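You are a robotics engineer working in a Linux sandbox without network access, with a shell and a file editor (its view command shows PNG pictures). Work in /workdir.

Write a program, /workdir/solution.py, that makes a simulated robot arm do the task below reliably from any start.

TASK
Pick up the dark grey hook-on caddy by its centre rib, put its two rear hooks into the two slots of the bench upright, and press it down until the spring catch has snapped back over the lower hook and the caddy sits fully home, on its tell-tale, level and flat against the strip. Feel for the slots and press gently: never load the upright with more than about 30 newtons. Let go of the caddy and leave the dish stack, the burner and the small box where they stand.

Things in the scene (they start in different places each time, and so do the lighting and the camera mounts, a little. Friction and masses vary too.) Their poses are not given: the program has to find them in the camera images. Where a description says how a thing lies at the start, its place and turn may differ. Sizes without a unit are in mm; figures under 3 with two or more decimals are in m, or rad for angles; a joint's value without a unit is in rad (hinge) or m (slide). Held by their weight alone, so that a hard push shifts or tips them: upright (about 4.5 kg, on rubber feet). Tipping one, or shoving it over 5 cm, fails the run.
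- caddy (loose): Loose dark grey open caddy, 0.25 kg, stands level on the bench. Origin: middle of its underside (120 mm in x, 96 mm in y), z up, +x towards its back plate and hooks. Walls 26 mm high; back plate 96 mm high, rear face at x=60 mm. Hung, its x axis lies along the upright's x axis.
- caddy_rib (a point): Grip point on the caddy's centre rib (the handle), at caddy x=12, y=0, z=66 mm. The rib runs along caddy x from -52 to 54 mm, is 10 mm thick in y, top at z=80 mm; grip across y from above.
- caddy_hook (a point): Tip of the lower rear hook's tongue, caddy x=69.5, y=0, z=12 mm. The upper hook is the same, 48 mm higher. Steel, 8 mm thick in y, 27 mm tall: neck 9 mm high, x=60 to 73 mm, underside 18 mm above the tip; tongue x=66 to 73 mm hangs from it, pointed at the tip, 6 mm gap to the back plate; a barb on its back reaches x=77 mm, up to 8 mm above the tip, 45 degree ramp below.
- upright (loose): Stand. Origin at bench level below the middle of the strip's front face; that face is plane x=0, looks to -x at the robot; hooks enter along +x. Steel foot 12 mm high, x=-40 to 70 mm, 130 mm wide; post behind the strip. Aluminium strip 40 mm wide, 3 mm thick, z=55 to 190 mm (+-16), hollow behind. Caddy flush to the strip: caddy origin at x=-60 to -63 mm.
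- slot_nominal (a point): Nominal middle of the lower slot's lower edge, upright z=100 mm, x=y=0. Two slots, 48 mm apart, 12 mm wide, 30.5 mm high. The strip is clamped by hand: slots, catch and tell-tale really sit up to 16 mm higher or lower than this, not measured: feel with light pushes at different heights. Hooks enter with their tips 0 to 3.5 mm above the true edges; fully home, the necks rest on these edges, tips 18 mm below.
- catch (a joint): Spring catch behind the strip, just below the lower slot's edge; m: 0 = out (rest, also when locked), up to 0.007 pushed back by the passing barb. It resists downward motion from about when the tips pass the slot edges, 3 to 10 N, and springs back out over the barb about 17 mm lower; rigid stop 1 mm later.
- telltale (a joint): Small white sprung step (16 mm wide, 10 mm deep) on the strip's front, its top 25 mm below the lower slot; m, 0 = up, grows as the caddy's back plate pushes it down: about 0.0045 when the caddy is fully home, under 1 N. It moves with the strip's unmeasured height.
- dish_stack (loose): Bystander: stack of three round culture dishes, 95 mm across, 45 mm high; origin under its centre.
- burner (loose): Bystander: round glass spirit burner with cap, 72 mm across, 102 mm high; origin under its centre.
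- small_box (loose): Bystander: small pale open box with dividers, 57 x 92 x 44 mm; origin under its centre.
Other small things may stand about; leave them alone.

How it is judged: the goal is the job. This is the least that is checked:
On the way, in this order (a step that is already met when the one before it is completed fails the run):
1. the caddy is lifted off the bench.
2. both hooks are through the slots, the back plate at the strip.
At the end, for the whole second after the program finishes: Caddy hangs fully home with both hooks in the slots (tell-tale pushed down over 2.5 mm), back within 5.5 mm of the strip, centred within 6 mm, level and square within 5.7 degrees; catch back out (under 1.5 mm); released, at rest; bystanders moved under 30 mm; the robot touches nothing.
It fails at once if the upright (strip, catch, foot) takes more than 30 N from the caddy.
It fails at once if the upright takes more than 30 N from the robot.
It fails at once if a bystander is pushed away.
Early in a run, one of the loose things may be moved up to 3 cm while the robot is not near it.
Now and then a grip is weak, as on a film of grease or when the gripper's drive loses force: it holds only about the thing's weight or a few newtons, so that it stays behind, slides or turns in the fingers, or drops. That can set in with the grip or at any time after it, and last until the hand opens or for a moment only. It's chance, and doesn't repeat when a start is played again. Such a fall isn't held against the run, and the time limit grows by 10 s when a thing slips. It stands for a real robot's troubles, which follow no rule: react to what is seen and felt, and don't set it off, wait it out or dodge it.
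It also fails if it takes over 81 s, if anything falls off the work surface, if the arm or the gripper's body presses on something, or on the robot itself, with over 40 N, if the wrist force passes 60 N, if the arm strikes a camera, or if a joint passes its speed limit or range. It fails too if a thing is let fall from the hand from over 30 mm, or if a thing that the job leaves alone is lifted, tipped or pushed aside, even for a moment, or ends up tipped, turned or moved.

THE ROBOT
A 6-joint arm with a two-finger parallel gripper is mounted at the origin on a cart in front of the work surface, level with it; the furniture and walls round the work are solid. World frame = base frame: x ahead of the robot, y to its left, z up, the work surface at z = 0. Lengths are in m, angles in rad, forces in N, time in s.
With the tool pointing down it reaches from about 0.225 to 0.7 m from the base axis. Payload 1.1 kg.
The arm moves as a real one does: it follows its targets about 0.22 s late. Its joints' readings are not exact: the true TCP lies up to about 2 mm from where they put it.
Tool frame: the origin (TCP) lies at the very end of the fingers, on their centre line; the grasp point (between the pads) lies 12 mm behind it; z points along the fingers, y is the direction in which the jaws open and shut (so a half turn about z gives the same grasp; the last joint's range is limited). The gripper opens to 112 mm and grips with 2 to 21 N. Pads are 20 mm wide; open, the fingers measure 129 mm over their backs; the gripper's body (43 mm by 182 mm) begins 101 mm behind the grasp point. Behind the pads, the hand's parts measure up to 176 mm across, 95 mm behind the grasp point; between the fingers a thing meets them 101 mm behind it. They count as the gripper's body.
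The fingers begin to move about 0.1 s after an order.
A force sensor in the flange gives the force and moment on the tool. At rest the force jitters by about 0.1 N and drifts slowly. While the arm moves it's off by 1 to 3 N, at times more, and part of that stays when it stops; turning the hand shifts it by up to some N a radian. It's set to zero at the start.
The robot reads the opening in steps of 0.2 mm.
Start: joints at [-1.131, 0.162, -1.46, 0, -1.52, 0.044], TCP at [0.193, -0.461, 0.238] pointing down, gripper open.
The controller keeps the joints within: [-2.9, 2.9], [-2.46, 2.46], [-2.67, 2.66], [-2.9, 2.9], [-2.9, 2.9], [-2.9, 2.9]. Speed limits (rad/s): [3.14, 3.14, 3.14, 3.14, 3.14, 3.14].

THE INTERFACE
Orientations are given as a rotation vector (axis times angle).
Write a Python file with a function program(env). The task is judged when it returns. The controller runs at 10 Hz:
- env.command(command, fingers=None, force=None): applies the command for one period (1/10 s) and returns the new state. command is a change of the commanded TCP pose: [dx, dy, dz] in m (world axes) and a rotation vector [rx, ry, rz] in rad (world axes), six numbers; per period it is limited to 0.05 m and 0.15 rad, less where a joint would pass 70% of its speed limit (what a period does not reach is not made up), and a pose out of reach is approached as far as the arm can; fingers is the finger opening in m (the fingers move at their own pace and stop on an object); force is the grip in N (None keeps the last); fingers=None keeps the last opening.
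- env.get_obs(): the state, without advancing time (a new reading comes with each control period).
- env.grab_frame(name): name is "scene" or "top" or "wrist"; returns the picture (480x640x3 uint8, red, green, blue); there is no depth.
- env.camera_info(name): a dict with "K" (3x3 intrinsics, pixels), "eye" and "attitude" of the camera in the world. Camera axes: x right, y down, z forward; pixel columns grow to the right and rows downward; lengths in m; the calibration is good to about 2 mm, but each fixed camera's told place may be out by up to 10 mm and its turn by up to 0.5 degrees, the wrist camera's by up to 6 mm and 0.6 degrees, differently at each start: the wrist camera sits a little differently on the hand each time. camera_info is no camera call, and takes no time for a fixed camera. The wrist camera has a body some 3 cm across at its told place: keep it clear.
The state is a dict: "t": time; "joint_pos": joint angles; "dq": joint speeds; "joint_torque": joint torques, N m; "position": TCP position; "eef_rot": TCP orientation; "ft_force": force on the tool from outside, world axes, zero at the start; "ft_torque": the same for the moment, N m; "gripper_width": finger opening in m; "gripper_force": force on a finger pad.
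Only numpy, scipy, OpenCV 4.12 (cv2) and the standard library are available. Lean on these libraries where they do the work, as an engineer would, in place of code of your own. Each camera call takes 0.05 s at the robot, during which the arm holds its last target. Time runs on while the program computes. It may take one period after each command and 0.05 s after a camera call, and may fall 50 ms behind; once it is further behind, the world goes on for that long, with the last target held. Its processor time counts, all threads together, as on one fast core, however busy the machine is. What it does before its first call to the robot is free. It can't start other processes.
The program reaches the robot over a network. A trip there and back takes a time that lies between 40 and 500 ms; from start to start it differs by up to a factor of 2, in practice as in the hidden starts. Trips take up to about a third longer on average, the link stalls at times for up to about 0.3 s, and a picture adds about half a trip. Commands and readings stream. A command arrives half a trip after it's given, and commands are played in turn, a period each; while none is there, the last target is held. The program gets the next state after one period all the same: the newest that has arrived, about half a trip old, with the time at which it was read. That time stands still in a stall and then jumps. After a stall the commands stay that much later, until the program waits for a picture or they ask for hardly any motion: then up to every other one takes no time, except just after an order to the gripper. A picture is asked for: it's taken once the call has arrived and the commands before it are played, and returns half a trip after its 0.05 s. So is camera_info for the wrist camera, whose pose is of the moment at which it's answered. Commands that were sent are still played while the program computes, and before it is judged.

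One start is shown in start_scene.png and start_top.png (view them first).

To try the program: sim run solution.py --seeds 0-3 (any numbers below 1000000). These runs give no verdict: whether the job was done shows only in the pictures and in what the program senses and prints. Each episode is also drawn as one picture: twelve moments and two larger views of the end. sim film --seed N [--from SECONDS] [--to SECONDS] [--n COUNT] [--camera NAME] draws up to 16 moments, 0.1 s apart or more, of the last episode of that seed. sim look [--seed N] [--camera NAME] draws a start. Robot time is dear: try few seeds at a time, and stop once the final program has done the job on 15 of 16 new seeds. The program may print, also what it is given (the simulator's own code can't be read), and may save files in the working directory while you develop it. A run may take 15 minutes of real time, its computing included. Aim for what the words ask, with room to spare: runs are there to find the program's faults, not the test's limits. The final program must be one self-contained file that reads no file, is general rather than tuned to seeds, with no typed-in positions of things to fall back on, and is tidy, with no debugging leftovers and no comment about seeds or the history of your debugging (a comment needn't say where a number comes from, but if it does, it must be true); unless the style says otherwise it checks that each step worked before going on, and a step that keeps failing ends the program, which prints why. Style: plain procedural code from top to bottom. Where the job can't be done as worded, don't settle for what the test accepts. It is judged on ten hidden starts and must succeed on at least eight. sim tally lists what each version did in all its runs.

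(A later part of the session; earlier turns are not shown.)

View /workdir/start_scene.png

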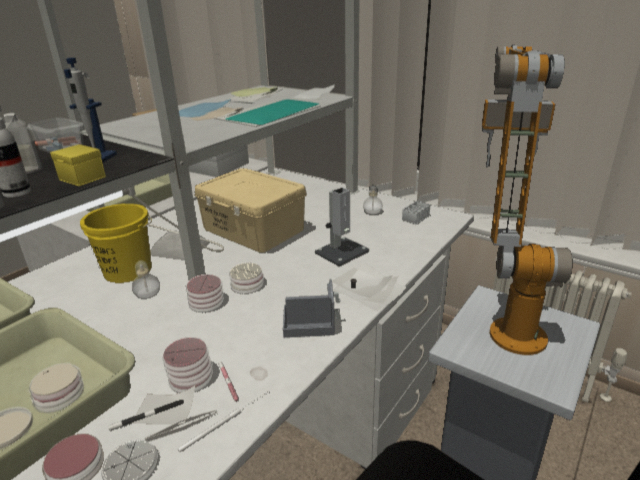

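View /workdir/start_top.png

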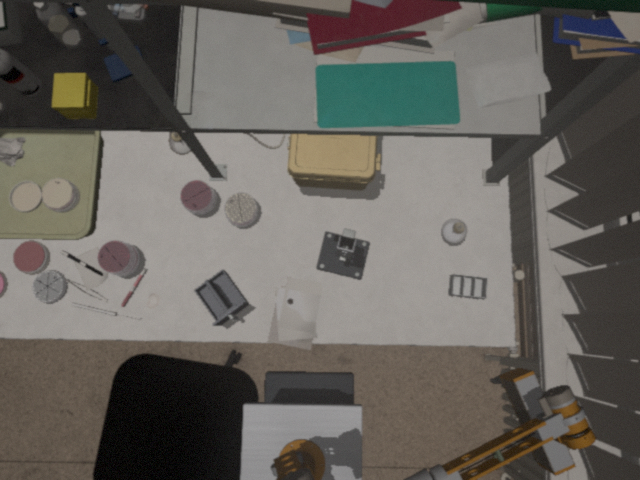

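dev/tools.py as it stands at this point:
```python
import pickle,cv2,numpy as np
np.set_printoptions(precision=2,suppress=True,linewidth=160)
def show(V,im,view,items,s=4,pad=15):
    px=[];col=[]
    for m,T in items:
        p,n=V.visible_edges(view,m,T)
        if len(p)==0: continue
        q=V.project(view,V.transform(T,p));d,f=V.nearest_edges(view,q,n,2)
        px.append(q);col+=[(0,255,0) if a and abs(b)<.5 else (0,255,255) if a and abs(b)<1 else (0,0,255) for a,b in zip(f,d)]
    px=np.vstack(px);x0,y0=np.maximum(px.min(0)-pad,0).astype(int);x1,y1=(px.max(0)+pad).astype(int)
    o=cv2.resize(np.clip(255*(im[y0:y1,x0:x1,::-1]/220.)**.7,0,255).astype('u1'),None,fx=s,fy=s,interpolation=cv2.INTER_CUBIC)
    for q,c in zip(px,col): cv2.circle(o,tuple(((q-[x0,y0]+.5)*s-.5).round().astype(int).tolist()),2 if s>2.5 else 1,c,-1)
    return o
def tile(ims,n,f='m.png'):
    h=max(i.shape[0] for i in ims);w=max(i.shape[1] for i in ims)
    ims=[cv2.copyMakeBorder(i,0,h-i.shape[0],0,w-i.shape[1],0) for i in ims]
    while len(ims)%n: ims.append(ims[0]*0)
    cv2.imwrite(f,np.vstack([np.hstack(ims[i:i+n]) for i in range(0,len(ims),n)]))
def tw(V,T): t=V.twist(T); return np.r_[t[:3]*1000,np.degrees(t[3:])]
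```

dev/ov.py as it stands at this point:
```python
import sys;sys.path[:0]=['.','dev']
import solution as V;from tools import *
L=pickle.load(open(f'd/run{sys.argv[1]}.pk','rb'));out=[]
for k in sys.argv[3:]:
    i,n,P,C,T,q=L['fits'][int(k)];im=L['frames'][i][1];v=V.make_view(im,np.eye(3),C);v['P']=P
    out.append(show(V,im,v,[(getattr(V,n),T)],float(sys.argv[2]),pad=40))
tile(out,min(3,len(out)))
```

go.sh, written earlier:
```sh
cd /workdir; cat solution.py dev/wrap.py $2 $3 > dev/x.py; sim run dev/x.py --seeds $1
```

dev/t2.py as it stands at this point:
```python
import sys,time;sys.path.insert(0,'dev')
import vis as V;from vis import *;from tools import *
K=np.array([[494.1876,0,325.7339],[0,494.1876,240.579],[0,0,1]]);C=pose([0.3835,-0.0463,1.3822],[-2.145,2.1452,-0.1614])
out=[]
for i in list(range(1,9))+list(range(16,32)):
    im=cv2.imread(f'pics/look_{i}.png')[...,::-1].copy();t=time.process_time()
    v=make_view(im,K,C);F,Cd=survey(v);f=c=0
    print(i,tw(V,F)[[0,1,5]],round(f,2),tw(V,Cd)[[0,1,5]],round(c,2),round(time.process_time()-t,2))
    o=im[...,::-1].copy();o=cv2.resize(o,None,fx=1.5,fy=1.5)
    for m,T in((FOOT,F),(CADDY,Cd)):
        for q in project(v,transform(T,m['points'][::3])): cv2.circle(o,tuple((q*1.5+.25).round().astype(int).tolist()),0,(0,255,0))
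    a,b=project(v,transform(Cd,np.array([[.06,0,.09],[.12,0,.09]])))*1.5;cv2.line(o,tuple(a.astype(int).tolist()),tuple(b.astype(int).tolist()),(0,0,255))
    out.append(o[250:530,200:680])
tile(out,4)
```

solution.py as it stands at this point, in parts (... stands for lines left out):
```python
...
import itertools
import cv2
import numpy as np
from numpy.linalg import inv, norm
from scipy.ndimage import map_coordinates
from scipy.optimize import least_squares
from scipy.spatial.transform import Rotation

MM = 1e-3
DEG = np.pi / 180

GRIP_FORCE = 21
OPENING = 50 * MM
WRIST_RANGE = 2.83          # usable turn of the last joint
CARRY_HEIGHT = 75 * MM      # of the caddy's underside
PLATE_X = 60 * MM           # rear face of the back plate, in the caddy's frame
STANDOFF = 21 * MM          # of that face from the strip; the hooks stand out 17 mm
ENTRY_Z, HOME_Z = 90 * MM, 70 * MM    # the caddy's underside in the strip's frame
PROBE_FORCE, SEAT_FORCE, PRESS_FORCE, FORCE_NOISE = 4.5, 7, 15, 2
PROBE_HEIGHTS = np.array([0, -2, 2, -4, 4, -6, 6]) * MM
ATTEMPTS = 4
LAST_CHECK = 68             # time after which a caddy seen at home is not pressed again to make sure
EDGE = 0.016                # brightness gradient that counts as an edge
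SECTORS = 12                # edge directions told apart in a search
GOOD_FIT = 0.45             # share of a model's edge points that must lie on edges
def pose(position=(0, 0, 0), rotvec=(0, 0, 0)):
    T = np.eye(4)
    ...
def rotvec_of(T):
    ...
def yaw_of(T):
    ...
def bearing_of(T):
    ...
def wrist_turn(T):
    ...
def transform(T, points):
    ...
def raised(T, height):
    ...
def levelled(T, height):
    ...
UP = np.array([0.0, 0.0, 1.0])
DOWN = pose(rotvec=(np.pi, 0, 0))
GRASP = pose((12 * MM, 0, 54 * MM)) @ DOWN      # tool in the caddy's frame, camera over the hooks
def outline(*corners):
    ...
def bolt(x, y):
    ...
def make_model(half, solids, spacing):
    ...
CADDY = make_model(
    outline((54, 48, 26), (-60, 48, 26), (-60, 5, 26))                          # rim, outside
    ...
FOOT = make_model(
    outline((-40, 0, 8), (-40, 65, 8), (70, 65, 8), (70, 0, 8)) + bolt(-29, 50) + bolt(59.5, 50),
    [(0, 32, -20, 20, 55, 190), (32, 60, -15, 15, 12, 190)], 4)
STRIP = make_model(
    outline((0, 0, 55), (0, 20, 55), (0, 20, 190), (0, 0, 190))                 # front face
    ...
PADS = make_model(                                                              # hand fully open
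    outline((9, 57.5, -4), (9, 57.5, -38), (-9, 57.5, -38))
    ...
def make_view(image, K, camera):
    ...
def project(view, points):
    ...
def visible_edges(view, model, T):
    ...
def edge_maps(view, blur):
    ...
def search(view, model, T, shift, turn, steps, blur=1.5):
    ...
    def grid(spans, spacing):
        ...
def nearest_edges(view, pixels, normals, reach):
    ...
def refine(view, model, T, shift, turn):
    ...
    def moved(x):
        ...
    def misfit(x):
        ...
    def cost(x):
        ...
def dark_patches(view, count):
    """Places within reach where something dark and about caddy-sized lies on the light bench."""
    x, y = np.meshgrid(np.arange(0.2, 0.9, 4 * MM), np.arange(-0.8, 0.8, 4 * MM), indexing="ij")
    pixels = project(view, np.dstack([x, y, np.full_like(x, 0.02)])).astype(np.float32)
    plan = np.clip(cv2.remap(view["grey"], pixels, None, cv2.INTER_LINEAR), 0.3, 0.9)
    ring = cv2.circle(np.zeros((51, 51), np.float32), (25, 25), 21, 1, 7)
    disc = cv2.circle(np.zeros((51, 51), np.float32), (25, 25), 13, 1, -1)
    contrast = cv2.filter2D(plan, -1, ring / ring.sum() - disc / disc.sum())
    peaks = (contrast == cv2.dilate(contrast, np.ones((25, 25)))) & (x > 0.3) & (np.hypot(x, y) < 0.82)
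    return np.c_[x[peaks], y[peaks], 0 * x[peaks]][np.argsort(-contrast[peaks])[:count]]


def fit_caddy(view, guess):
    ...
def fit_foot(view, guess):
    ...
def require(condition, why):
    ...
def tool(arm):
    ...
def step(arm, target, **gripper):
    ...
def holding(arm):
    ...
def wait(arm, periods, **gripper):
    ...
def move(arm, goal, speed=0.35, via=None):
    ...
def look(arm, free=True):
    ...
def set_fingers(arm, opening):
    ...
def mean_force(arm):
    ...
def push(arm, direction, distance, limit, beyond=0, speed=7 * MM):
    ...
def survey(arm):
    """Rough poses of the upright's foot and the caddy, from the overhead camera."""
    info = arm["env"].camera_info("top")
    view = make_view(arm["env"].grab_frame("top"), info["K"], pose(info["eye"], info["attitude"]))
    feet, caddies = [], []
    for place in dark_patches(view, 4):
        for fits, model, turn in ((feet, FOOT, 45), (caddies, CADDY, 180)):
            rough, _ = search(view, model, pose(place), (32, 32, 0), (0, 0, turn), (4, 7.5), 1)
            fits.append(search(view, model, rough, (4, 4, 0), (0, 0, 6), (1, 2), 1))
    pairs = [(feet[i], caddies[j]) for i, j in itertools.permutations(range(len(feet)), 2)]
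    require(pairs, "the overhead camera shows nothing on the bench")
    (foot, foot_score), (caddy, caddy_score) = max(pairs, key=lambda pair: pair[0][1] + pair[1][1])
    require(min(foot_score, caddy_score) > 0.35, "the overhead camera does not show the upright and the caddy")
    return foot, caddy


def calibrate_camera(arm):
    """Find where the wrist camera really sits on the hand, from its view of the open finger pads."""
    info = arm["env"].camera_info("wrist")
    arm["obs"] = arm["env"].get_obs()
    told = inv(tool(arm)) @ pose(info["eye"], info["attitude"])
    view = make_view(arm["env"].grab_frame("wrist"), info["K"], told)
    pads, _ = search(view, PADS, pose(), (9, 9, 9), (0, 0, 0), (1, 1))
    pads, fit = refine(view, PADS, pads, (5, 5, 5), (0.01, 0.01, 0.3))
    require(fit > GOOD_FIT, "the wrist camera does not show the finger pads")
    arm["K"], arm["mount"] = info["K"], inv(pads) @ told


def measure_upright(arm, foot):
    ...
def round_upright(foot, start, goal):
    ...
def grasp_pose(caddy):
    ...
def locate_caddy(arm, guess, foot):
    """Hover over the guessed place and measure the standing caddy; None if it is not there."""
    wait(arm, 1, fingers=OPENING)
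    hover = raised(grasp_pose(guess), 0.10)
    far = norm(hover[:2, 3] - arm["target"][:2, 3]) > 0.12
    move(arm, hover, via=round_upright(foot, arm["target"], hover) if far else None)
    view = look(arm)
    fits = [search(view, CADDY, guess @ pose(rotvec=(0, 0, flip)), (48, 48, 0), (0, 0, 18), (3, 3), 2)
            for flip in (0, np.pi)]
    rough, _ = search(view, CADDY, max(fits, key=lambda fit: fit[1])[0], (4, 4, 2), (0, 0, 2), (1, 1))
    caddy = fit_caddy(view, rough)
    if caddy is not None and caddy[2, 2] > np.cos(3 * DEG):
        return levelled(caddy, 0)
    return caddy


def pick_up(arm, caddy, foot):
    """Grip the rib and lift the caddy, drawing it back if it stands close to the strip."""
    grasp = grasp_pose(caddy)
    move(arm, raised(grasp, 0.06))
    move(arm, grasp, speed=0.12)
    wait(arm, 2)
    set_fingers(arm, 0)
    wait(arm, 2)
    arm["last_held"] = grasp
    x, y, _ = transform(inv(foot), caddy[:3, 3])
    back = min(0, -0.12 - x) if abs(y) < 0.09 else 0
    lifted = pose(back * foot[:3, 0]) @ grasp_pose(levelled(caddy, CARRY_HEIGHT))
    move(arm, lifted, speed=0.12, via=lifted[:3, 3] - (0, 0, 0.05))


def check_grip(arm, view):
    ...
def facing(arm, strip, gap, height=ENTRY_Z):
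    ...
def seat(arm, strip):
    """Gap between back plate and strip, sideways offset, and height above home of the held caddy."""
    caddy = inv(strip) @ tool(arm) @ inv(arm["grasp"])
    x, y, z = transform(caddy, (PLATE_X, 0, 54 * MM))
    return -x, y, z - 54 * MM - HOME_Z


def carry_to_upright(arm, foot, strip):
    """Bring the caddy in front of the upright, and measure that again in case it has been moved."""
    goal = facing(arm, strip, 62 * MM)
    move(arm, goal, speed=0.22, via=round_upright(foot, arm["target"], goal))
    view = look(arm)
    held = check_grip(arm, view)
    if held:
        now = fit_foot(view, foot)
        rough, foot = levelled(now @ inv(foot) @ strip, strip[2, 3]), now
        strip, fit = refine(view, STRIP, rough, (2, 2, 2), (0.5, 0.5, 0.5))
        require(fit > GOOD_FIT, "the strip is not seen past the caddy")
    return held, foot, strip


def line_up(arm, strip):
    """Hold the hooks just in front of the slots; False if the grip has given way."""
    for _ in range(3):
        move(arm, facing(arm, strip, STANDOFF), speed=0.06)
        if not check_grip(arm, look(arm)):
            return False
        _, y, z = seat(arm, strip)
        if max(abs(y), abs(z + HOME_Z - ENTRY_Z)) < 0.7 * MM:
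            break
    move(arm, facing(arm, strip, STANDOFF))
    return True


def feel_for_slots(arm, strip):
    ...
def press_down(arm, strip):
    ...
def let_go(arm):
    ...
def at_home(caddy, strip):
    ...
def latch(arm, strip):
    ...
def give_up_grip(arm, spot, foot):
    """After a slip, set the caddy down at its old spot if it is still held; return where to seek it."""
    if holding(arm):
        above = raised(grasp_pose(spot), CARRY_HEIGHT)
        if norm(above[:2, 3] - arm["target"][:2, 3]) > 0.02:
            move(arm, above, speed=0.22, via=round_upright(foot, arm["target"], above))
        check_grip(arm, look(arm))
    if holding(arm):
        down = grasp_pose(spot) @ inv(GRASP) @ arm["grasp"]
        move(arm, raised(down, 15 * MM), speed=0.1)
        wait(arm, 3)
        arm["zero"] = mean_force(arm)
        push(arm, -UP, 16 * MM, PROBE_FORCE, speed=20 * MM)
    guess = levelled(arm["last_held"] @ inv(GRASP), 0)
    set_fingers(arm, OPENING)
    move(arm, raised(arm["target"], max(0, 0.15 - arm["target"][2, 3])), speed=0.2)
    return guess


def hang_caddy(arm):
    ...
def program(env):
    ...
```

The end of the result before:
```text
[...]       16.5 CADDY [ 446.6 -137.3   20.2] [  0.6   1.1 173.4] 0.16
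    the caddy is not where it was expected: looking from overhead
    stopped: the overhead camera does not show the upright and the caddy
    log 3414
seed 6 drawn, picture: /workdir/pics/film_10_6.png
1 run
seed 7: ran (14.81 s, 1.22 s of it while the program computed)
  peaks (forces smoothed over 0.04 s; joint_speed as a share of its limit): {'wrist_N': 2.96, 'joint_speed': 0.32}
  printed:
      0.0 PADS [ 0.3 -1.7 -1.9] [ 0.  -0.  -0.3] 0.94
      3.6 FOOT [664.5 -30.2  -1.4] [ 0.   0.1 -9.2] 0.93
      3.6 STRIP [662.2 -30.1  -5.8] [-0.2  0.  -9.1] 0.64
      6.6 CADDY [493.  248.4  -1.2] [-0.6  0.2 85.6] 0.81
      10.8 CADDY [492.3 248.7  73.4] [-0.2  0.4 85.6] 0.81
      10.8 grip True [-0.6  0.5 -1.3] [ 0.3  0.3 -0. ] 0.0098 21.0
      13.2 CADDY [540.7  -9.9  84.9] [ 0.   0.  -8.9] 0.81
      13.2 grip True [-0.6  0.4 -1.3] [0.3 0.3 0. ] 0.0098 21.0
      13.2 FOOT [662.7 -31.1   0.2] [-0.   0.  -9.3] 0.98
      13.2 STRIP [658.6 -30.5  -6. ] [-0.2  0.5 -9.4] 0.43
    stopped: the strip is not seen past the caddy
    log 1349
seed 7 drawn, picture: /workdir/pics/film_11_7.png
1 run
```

```bash
cd /workdir; python3 - <<'E'
import sys;sys.path[:0]=['.','dev']
import solution as V;from tools import *
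L=pickle.load(open('d/run3414.pk','rb'))
tile([f[1][...,::-1] for f in L['frames'][-3:]],3,'m2.png')
E
python3 dev/ov.py 1349 4 1 2 -2 -1; sim film --seed 6 --from 12.9 --to 14.4 --n 12
```

View /workdir/m.png

View /workdir/m2.png

```text
picture: /workdir/pics/part_0_6.png
```

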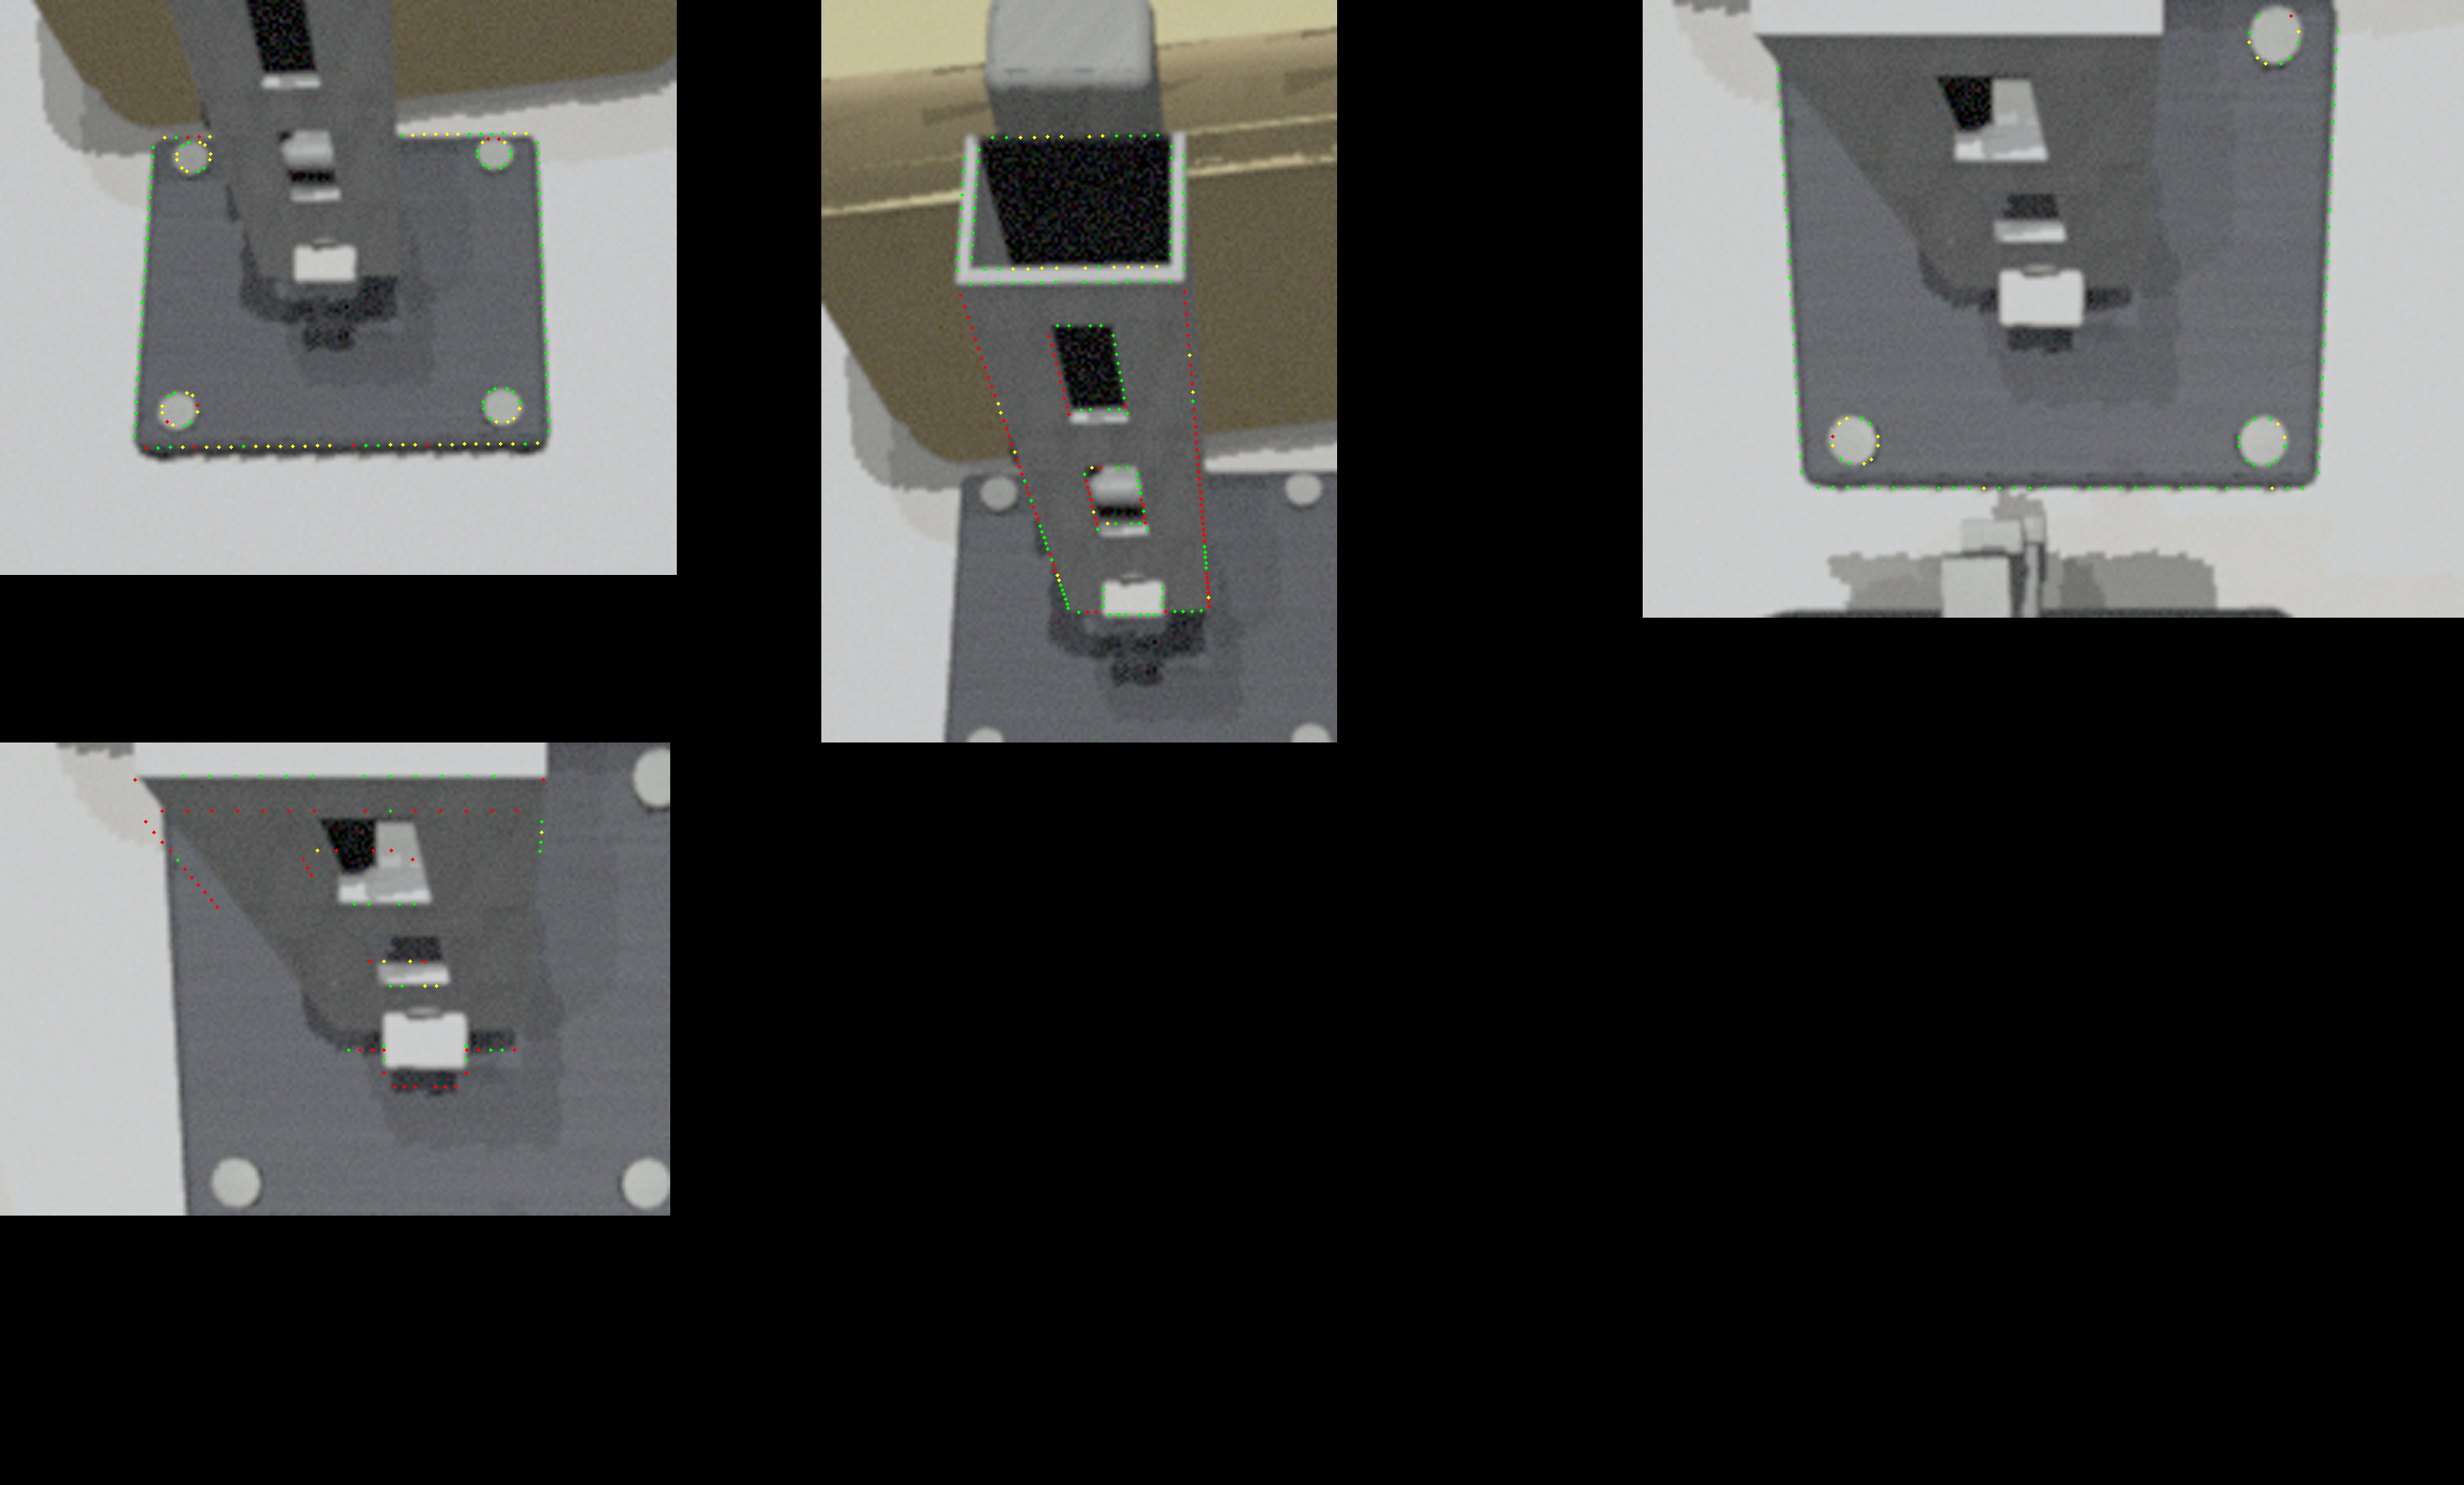

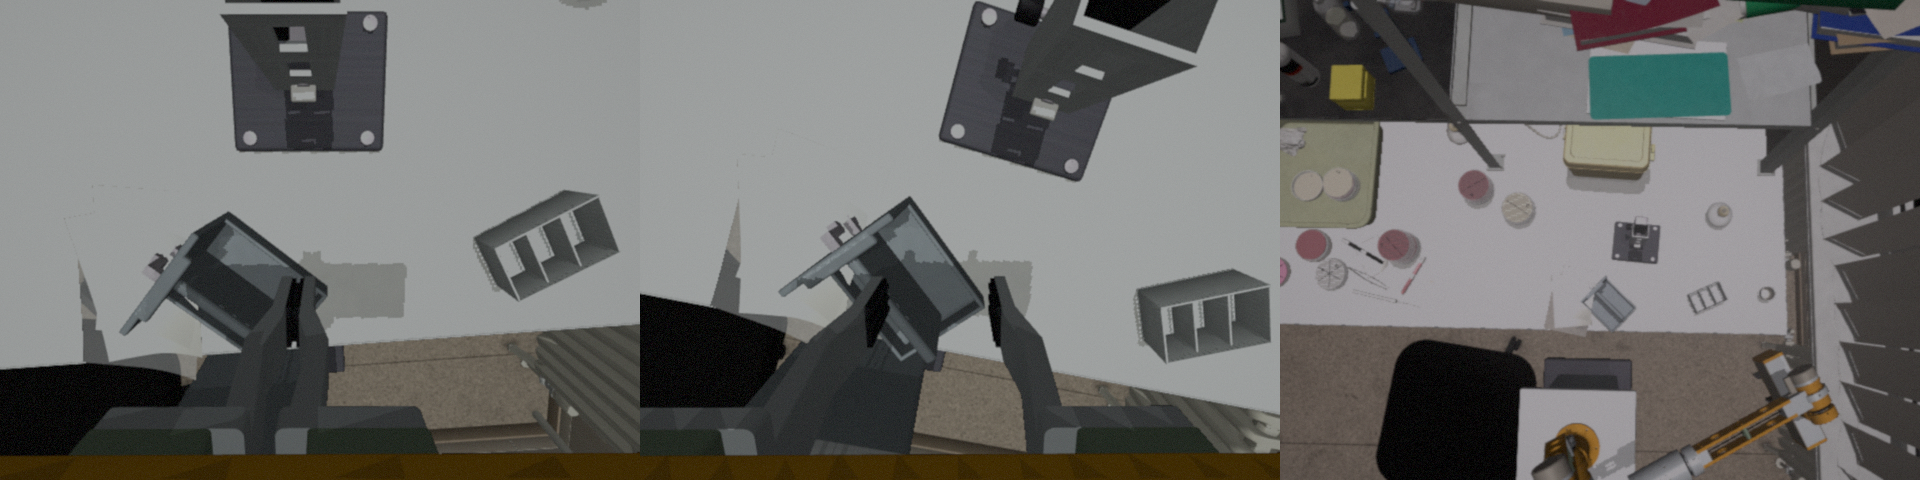

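View /workdir/pics/part_0_6.png

```bash
cd /workdir; cat > dev/t8.py <<'E'
import sys,time;sys.path[:0]=['.','dev']
import solution as V;from solution import *;from tools import *
L=pickle.load(open('d/run3414.pk','rb'));c=L['info']['top'][0]
v=make_view(L['frames'][-1][1],c['K'],pose(c['eye'],c['attitude']));print(dark_patches(v,8))
r,s=search(v,CADDY,pose((.38,-.08,0)),(32,32,0),(0,0,180),(4,7.5),1);print(r[:3,3],yaw_of(r)/DEG,s)
i,n,P,C,T,q=L['fits'][-1];v=make_view(L['frames'][i][1],np.eye(3),C);v['P']=P
r,s=search(v,CADDY,r,(48,48,0),(0,0,18),(3,3),2);print(r[:3,3],yaw_of(r)/DEG,s)
r,_=search(v,CADDY,r,(4,4,2),(0,0,2),(1,1));T,q=refine(v,CADDY,r,(4,4,4),(1,3,1));print(T[:3,3],Rotation.from_matrix(T[:3,:3]).as_euler('xyz',True),q)
tile([show(V,L['frames'][i][1],v,[(CADDY,T)],4)],1)
E
python3 dev/t8.py
```

View /workdir/m.png

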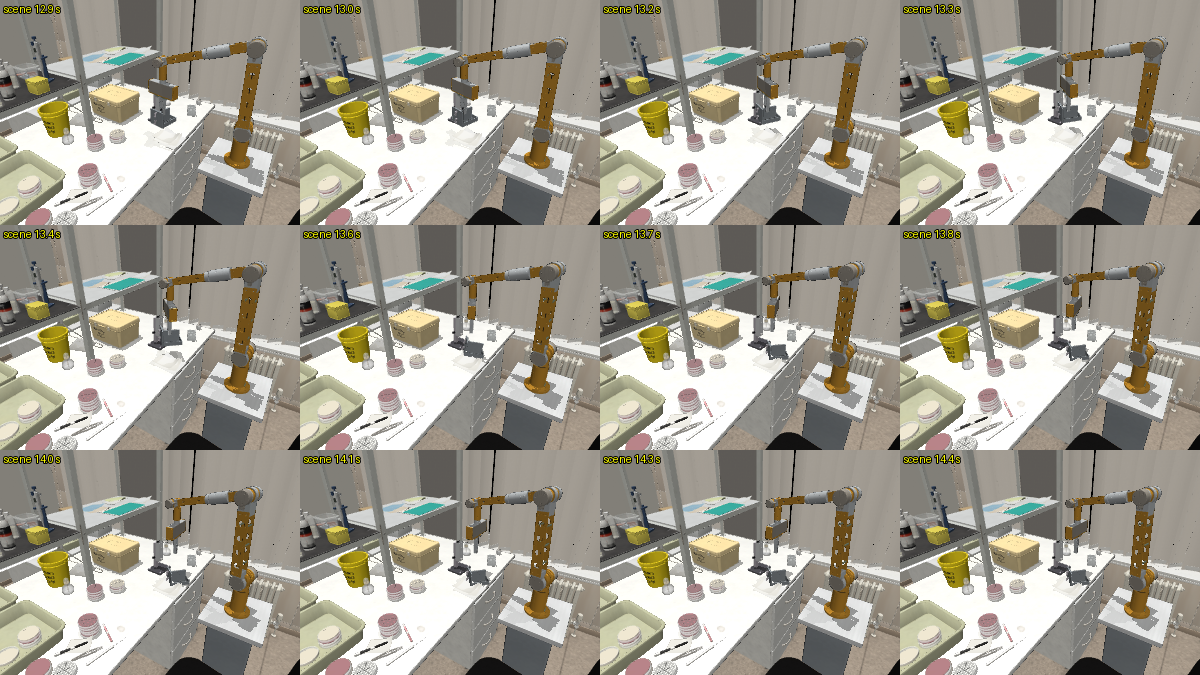

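```text
[[ 0.56 -0.16  0.  ]
 [ 0.53  0.52  0.  ]
 [ 0.7   0.31  0.  ]
 [ 0.43 -0.62  0.  ]
 [ 0.76 -0.02  0.  ]
 [ 0.75 -0.12  0.  ]
 [ 0.4  -0.09  0.  ]
 [ 0.41 -0.36  0.  ]]
[ 0.38 -0.08  0.  ] 45.00000000000001 0.5941265
[ 0.38 -0.08  0.  ] 48.0 0.50004995
[ 0.38 -0.08 -0.  ] [ 0.04  0.34 47.1 ] 0.7901234567901234
```

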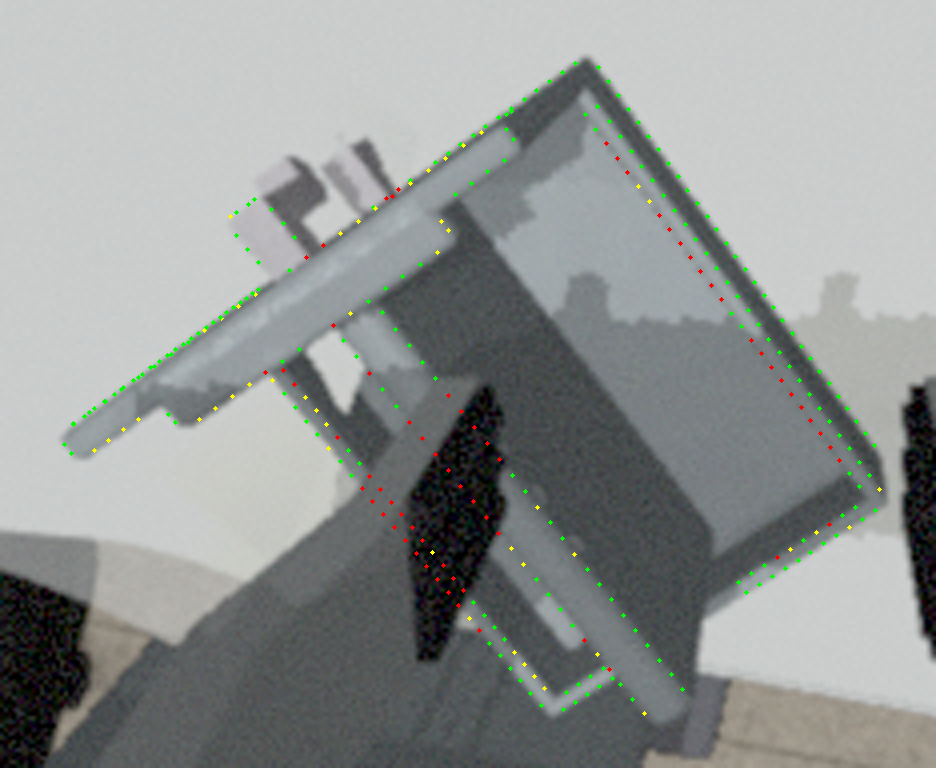

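```bash
cd /workdir; python3 - <<'E'
s=open('solution.py').read()
a=s.index("    feet, caddies = [], []");b=s.index("def calibrate_camera")
s=s[:a]+'''    feet, caddies, worst = [], [], 0
    for place in dark_patches(view, 10):
        for fits, model, turn in ((feet, FOOT, 45), (caddies, CADDY, 180)):
            rough, _ = search(view, model, pose(place), (32, 32, 0), (0, 0, turn), (4, 7.5), 1)
            fits.append(search(view, model, rough, (4, 4, 0), (0, 0, 6), (1, 2), 1))
        pairs = [(foot, caddy) for foot in feet for caddy in caddies if norm((foot[0] - caddy[0])[:2, 3]) > 0.06]
        if pairs:
            (foot, foot_score), (caddy, caddy_score) = max(pairs, key=lambda pair: pair[0][1] + pair[1][1])
            worst = min(foot_score, caddy_score)
        if worst > 0.54:
            break
    require(worst > 0.38, "the overhead camera does not show the upright and the caddy")
    return foot, caddy


'''+s[b:]
s=s.replace("cv2.INTER_LINEAR), 0.3, 0.9)","cv2.INTER_LINEAR), 0.6, 0.92)")
a=s.index("    fits = [search(view, CADDY, guess @");b=s.index("def pick_up")
s=s[:a]+'''    for shift, turn in ((48, 12), (69, 90)):
        fits = [search(view, CADDY, guess @ pose(rotvec=(0, 0, flip)), (shift, shift, 0), (0, 0, turn), (3, 4), 2)
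                for flip in (0, np.pi)]
        rough, _ = search(view, CADDY, max(fits, key=lambda fit: fit[1])[0], (4, 4, 2), (0, 0, 3), (1, 1))
        caddy = fit_caddy(view, rough)
        if caddy is not None:
            return levelled(caddy, 0) if caddy[2, 2] > np.cos(3 * DEG) else caddy
    return None


'''+s[b:]
a=s.index("def carry_to_upright");b=s.index("def line_up")
s=s[:a]+'''def carry_to_upright(arm, foot, strip):
    """Bring the caddy in front of the upright and measure that again, since it may have been moved.

    Returns whether the grip held, and the poses of the foot and the strip.
    """
    goal = facing(arm, strip, 65 * MM, CARRY_HEIGHT - strip[2, 3])
    move(arm, goal, speed=CARRY_SPEED, via=round_upright(foot, arm["target"], goal))
    view = look(arm)
    if not check_grip(arm, view):
        return False, foot, strip
    foot = fit_foot(view, foot)
    strip = levelled(foot, strip[2, 3])
    move(arm, facing(arm, strip, 45 * MM), speed=0.1)
    view = look(arm)
    rough, _ = search(view, STRIP, strip, (2, 2, 1), (0, 0, 0), (0.5, 1), 1)
    fine, fit = refine(view, STRIP, rough, (2, 2, 2), (0.5, 0.5, 0.5))
    return check_grip(arm, view), foot, fine if fit > GOOD_FIT else strip


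'''+s[b:]
s=s.replace("speed=0.22","speed=CARRY_SPEED").replace("CARRY_HEIGHT = 75 * MM      # of the caddy's underside","CARRY_HEIGHT = 62 * MM      # of the caddy's underside\nCARRY_SPEED = 0.18")
s=s.replace("via=lifted[:3, 3] - (0, 0, 0.05)","via=lifted[:3, 3] - (0, 0, 0.04)")
open('solution.py','w').write(s)
E
cat > dev/t2.py <<'E'
import sys,time;sys.path[:0]=['.','dev']
import solution as V;from solution import *;from tools import *
info=dict(K=np.array([[494.1876,0,325.7339],[0,494.1876,240.579],[0,0,1]]),eye=[0.3835,-0.0463,1.3822],attitude=[-2.145,2.1452,-0.1614])
ims=[cv2.imread(f'pics/look_{i}.png')[...,::-1].copy() for i in list(range(1,9))+list(range(16,32))]+[pickle.load(open('d/run3414.pk','rb'))['frames'][-1][1]]
class E:
    camera_info=lambda s,n:info
    grab_frame=lambda s,n:im
for k,im in enumerate(ims):
    t=time.process_time();F,C=survey({'env':E()});P=dark_patches(make_view(im,info['K'],pose(info['eye'],info['attitude'])),10)
    d=[norm(P-T[:3,3],axis=1) for T in (F@pose((.015,0,0)),C)]
    print(k,F[:2,3],round(yaw_of(F)/DEG),C[:2,3],round(yaw_of(C)/DEG),'rank',[(int(x.argmin()),int(x.min()*1000)) for x in d],round(time.process_time()-t,2))
E
python3 dev/t2.py
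sh dev/go.sh 6 dev/inj.py dev/m1.py; sh dev/go.sh 7 dev/inj.py dev/m2.py
```

```text
0 [ 0.62 -0.24] -17 [0.49 0.34] -162 rank [(0, 1), (1, 2)] 0.55
1 [ 0.66 -0.11] 17 [0.51 0.22] -112 rank [(1, 5), (0, 3)] 0.55
2 [ 0.55 -0.2 ] -13 [0.52 0.23] -135 rank [(0, 6), (1, 28)] 0.52
3 [ 0.66 -0.2 ] 4 [0.48 0.27] -135 rank [(0, 2), (1, 2)] 0.53
4 [ 0.58 -0.08] -13 [0.45 0.38] -12 rank [(0, 1), (3, 7)] 1.0
5 [0.54 0.01] -6 [0.41 0.29] 133 rank [(0, 2), (2, 7)] 0.73
6 [ 0.57 -0.13] -6 [0.52 0.15] 142 rank [(0, 1), (3, 3)] 0.85
7 [ 0.67 -0.  ] -9 [0.51 0.29] 86 rank [(2, 7), (3, 25)] 0.84
8 [0.61 0.03] 11 [0.45 0.18] 32 rank [(0, 0), (2, 15)] 0.51
9 [ 0.57 -0.18] 9 [0.58 0.26] 137 rank [(0, 4), (1, 9)] 0.42
10 [ 0.64 -0.08] -11 [0.42 0.2 ] 43 rank [(0, 1), (1, 14)] 0.51
11 [ 0.51 -0.11] -17 [0.44 0.24] 178 rank [(0, 1), (1, 5)] 0.51
12 [0.56 0.06] -13 [0.52 0.33] 6 rank [(0, 3), (2, 11)] 0.74
13 [0.58 0.02] -7 [0.44 0.16] 52 rank [(0, 2), (1, 17)] 0.42
14 [ 0.57 -0.04] 13 [0.53 0.36] 110 rank [(0, 2), (1, 7)] 0.41
15 [0.6  0.03] -15 [0.53 0.2 ] 36 rank [(0, 3), (2, 24)] 0.7
16 [ 0.57 -0.  ] -6 [0.43 0.32] -38 rank [(0, 2), (1, 6)] 0.48
17 [ 0.69 -0.25] -4 [0.46 0.14] -32 rank [(0, 3), (3, 4)] 0.77
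18 [ 0.6  -0.04] -13 [0.52 0.24] -30 rank [(0, 0), (1, 11)] 0.38
19 [0.55 0.06] -13 [0.49 0.36] -36 rank [(1, 1), (0, 1)] 0.36
20 [ 0.57 -0.08] 2 [0.49 0.23] 103 rank [(1, 4), (6, 7)] 1.58
21 [ 0.64 -0.05] -15 [0.54 0.21] -77 rank [(2, 7), (0, 1)] 0.73
22 [ 0.59 -0.24] 4 [0.49 0.34] 0 rank [(0, 3), (2, 9)] 0.52
23 [ 0.6  -0.13] -15 [0.61 0.14] 60 rank [(0, 4), (1, 4)] 0.36
24 [ 0.57 -0.13] -6 [ 0.41 -0.05] -135 rank [(0, 1), (6, 15)] 1.64
seed 6: ran (40.22 s, 3.08 s of it while the program computed)
  peaks (forces smoothed over 0.04 s; joint_speed as a share of its limit): {'wrist_N': 10.39, 'joint_speed': 0.35}
  printed:
      0.0 PADS [ 0.3  1.6 -4.9] [ 0.  -0.  -0.2] 0.95
      3.0 FOOT [ 545.8 -150.8   -0.3] [-0.  -0.  -3.9] 0.79
      3.0 STRIP [ 545.5 -150.9   15.5] [-0.1 -0.  -4. ] 0.84
      6.8 CADDY [477.9 125.8  -1. ] [ -0.3   0.2 143.8] 0.85
      10.8 CADDY [477.2 125.5  60.3] [  0.    0.3 143.8] 0.84
      10.8 grip True [-0.6  0.4 -1.7] [ 0.   0.4 -0.1] 0.0098 21.0
    INJECT drop 12.6 [432.1 -29.1 119.8]
      13.8 grip False [-0.6  0.4 -1.7] [ 0.   0.4 -0.1] 0.0005 0.0
    the caddy slipped: picking it up again
      15.9 CADDY [391.1 -90.7   1.1] [-0.1  0.1 22.6] 0.28
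      15.9 CADDY [390.9 -90.3   0.8] [ 0.3  0.3 22.8] 0.26
      15.9 CADDY [399.7 -89.3  -1.9] [-0.   0.4 33.9] 0.78
      22.1 CADDY [398.1 -88.9  60. ] [ 0.1  0.3 33.8] 0.82
      22.1 grip True [-0.1  0.4 -1. ] [-0.   0.2 -0.1] 0.0098 21.0
      23.7 CADDY [ 419.9 -142.3   62.3] [ 0.1  0.1 -3.9] 0.82
      23.7 grip True [-0.1  0.4 -1. ] [-0.2  0.1  0. ] 0.0098 21.0
      23.7 FOOT [ 545.2 -151.6    0.6] [-0.   0.  -4.1] 0.97
      25.4 STRIP [ 544.8 -151.4   17.7] [ 0.1 -0.1 -4.1] 0.8
      25.4 CADDY [ 441.4 -144.1  105.2] [-0.  -0.1 -4. ] 0.81
      25.4 grip True [-0.1  0.4 -1. ] [-0.1  0.1  0. ] 0.0098 21.0
      26.8 CADDY [ 463.9 -145.9  107.7] [ 0.1 -0.2 -4.1] 0.83
      26.8 grip True [-0.1  0.4 -1. ] [-0.1  0.1  0. ] 0.0098 21.0
      31.3 push 4.5 True end [-4.8  1.  -3.4] peak [-1.4  0.4 -6.4] went 20.8 of 21.0
      32.0 CADDY [ 484.  -147.3  106.4] [ 0.1  0.3 -4. ] 0.79
      32.0 grip True [ 0.   0.4 -1. ] [-0.1  0.4  0. ] 0.0098 21.0
      36.2 push 15 True end [-3.4  1.3  7.9] peak [-3.4  1.3  7.9] went 21.7 of 18.5
      38.8 CADDY [ 483.6 -147.5   82.2] [-0.1 -1.8 -3.9] 0.66
    hung [-1.2 -0.1 -3.6] [-0.2 -1.7  0.1]
    the caddy hangs fully home
    log 3414
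seed 6 drawn, picture: /workdir/pics/film_12_6.png
1 run
seed 7: ran (47.86 s, 1.54 s of it while the program computed)
  peaks (forces smoothed over 0.04 s; joint_speed as a share of its limit): {'wrist_N': 9.88, 'joint_speed': 0.32}
  printed:
      0.0 PADS [ 0.3 -1.7 -1.9] [ 0.  -0.  -0.3] 0.94
      3.4 FOOT [664.5 -30.2  -1.4] [ 0.   0.1 -9.2] 0.91
      3.4 STRIP [662.  -30.1  -5.5] [-0.2  0.  -9.1] 0.62
      6.4 CADDY [493.1 248.5  -1.2] [-0.7  0.2 85.6] 0.8
      10.3 CADDY [492.3 248.9  60.4] [-0.3  0.4 85.6] 0.8
      10.3 grip True [-0.7  0.4 -1.3] [ 0.3  0.3 -0.1] 0.0098 21.0
      13.0 CADDY [536.4  -9.6  60.5] [ 0.1  1.3 -8.8] 0.79
      13.0 grip True [-0.7  0.4 -3.6] [0.2 1.6 0.1] 0.0098 21.0
      13.0 FOOT [662.7 -30.7   0. ] [-0.   0.  -9.3] 0.95
      14.6 STRIP [662.3 -30.3  -4.7] [-0.1  0.1 -9.2] 0.89
      14.6 CADDY [559.8 -14.2  84. ] [-0.   0.  -9.5] 0.79
      14.6 grip True [-0.7  0.4 -3.7] [0.2 1.7 0.1] 0.0098 21.0
      16.1 CADDY [582.5 -17.1  85.5] [-0.1  0.1 -9.2] 0.75
      16.1 grip True [-0.6  0.4 -3.8] [0.2 1.7 0.1] 0.0098 21.0
    INJECT drop 17.125 [594.9 -19.4 143.1]
      20.6 push 4.5 False end [ 0.4 -0.3  2.3] peak [ 0.1 -0.2  2.8] went 21.5 of 21.0
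      21.3 grip False [-0.6  0.4 -3.8] [0.2 1.7 0.1] 0.0005 0.0
    the hooks stopped 0.7 mm short, +0 mm from the height seen
      23.7 push 15 False end [ 0.7 -0.4  1.7] peak [ 0.5 -0.8  2.6] went 20.5 of 20.3
    the caddy slipped: picking it up again
      25.2 CADDY [553.5 -14.   -2.2] [ -0.1   0.2 -15.1] 0.75
      29.2 CADDY [544.5 -12.6  58.3] [ -0.2   0.1 -15. ] 0.81
      29.2 grip True [-0.9  0.4 -3.5] [ 0.2 -0.   0.1] 0.0098 21.0
      30.7 CADDY [538.   -9.9  62.4] [-0.2  0.2 -9.2] 0.79
      30.7 grip True [-0.9  0.4 -3.5] [0.2 0.  0. ] 0.0098 21.0
      30.7 FOOT [661.5 -30.5  -0. ] [-0.   0.  -9.1] 0.95
      32.2 STRIP [662.3 -30.3  -4.6] [-0.1  0.1 -9.2] 0.83
      32.2 CADDY [559.1 -14.3  85.2] [ 0.  -0.2 -9.2] 0.8
      32.2 grip True [-0.9  0.4 -3.6] [0.2 0.  0. ] 0.0098 21.0
      33.7 CADDY [582.  -17.1  85.7] [-0.2  0.1 -9.2] 0.76
      33.7 grip True [-0.9  0.5 -3.5] [0.2 0.  0. ] 0.0098 21.0
      38.2 push 4.5 True end [-4.9  0.2 -2.9] peak [-4.9  0.2 -2.9] went 20.4 of 21.0
      38.9 CADDY [602.7 -20.4  84.5] [-0.2  0.3 -9.1] 0.73
      38.9 grip True [-0.8  0.5 -3.5] [0.3 0.2 0.1] 0.0098 21.0
      43.4 push 15 True end [ 1.6 -0.   7.1] peak [-8.4  1.3  7.1] went 23.1 of 18.8
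      46.1 CADDY [599.3 -20.7  61.6] [-0.3  0.3 -9.1] 0.59
      46.1 CADDY [601.8 -21.2  60.5] [-0.4 -1.7 -9. ] 0.72
    hung [-1.3 -0.6 -3.1] [-0.2 -1.8  0.2]
    the caddy hangs fully home
    log 1349
seed 7 drawn, picture: /workdir/pics/film_13_7.png
1 run
```

```bash
cd /workdir; sh dev/go.sh 17,11,20,9
```

```text
seed 17: ran (36.55 s, 1.16 s of it while the program computed)
  peaks (forces smoothed over 0.04 s; joint_speed as a share of its limit): {'wrist_N': 7.55, 'joint_speed': 0.43}
  printed:
      18.2 push 4.5 True end [-5.5  0.8  0.8] peak [-5.5  0.8  0.8] went 8.8 of 21.0
    the hooks stopped 13.3 mm short, +0 mm from the height seen
      20.4 push 15 False end [-0.2 -0.5 -0.6] peak [-1.5 -0.4 -0.3] went 7.9 of 7.7
      27.3 push 4.5 False end [-3.1  0.5 -2. ] peak [-3.1  0.5 -2. ] went 20.9 of 21.0
      32.3 push 15 True end [-2.6  0.6  8.2] peak [-2.6  0.6  8.2] went 22.5 of 18.5
      34.9 low fit CADDY 0.57
    hung [-1.  -0.3 -3.2] [-0.3 -1.8 -0. ]
    the caddy hangs fully home
    log 6648
seed 11: ran (36.48 s, 1.09 s of it while the program computed)
  peaks (forces smoothed over 0.04 s; joint_speed as a share of its limit): {'wrist_N': 8.65, 'joint_speed': 0.46}
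  printed:
      20.3 push 4.5 True end [-4.4  1.1  0.9] peak [-4.4  1.1  0.9] went 7.6 of 21.0
    the hooks stopped 13.6 mm short, +0 mm from the height seen
      22.4 push 15 False end [0.2 0.  0.4] peak [-1.2  0.6  0.1] went 8.0 of 7.4
      27.6 push 4.5 False end [-2.5  0.5  0.1] peak [-2.5  0.5  0.1] went 20.6 of 21.0
      32.2 push 15 True end [-4.9  1.5  7.5] peak [-4.9  1.5  7.5] went 21.7 of 18.2
      34.8 low fit CADDY 0.51
    hung [-1.2 -0.7 -3.7] [-0.6 -1.6  0.3]
    the caddy hangs fully home
    log 9416
seed 20: ran (47.93 s, 2.42 s of it while the program computed)
  peaks (forces smoothed over 0.04 s; joint_speed as a share of its limit): {'wrist_N': 7.66, 'joint_speed': 0.2}
  printed:
      21.8 push 4.5 False end [-1.9  0.3 -0.2] peak [-2.6  0.6  0.5] went 21.0 of 21.0
      25.8 push 15 True end [ 1.3 -0.1  7.2] peak [0.7 0.2 7.8] went 19.7 of 19.5
      28.4 low fit CADDY 0.41
      28.4 low fit CADDY 0.51
    hung [-7.5 -1.1 -0.4] [-0.5  1.2  0.2]
    not sure that the caddy is home: gripping and pressing again
      31.1 low fit CADDY 0.44
      31.1 grip False [-3.   0.4  8.8] [-0.  -1.8 -0.2] 0.0098 21.0
      35.8 push 15 False end [0.5 0.5 5.4] peak [0.5 0.5 5.7] went 22.4 of 10.3
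      38.5 low fit CADDY 0.39
    hung [-2.7 -0.6 10.5] [-0.4 -0.8 -0.1]
    not sure that the caddy is home: gripping and pressing again
      43.5 push 15 True end [-2.8  0.6  8.6] peak [-2.8  0.6  8.6] went 13.5 of 10.2
    hung [-0.9 -0.2 -2.5] [-0.3 -2.  -0.2]
    the caddy hangs fully home
    log 1573
seed 9: ran (52.36 s, 1.3 s of it while the program computed)
  peaks (forces smoothed over 0.04 s; joint_speed as a share of its limit): {'wrist_N': 8.56, 'joint_speed': 0.27}
  printed:
      21.5 push 4.5 True end [-5.1  0.5  1.2] peak [-5.1  0.5  1.2] went 8.6 of 21.0
    the hooks stopped 13.0 mm short, +0 mm from the height seen
      23.8 push 15 False end [ 0.4  0.4 -0. ] peak [-1.4 -0.4 -0.6] went 9.2 of 8.0
      28.6 push 4.5 True end [-5.2  0.1  0.7] peak [-5.2  0.1  0.7] went 7.8 of 21.0
    the hooks stopped 13.4 mm short, -2 mm from the height seen
      30.9 push 15 False end [0.2 0.1 0.2] peak [-1.2 -0.5  0.4] went 7.4 of 7.6
      35.8 push 4.5 True end [-4.8  0.3  0.7] peak [-4.8  0.3  0.7] went 8.2 of 21.0
    the hooks stopped 13.1 mm short, +2 mm from the height seen
      38.1 push 15 False end [ 0.5  0.6 -0.2] peak [-1.7  0.3 -0.4] went 9.4 of 7.9
      43.6 push 4.5 False end [-1.6 -0.3 -0.5] peak [-1.6 -0.3 -0.5] went 21.3 of 21.0
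      48.0 push 15 True end [-5.1  0.5  7.5] peak [-5.1  0.5  7.5] went 19.5 of 15.4
    hung [-0.6 -0.2 -4.1] [-0.2 -1.7  0.2]
    the caddy hangs fully home
    log 7633
seed 9 drawn, picture: /workdir/pics/film_17_9.png
seed 11 drawn, picture: /workdir/pics/film_17_11.png
seed 17 drawn, picture: /workdir/pics/film_17_17.png
seed 20 drawn, picture: /workdir/pics/film_17_20.png
4 run
```

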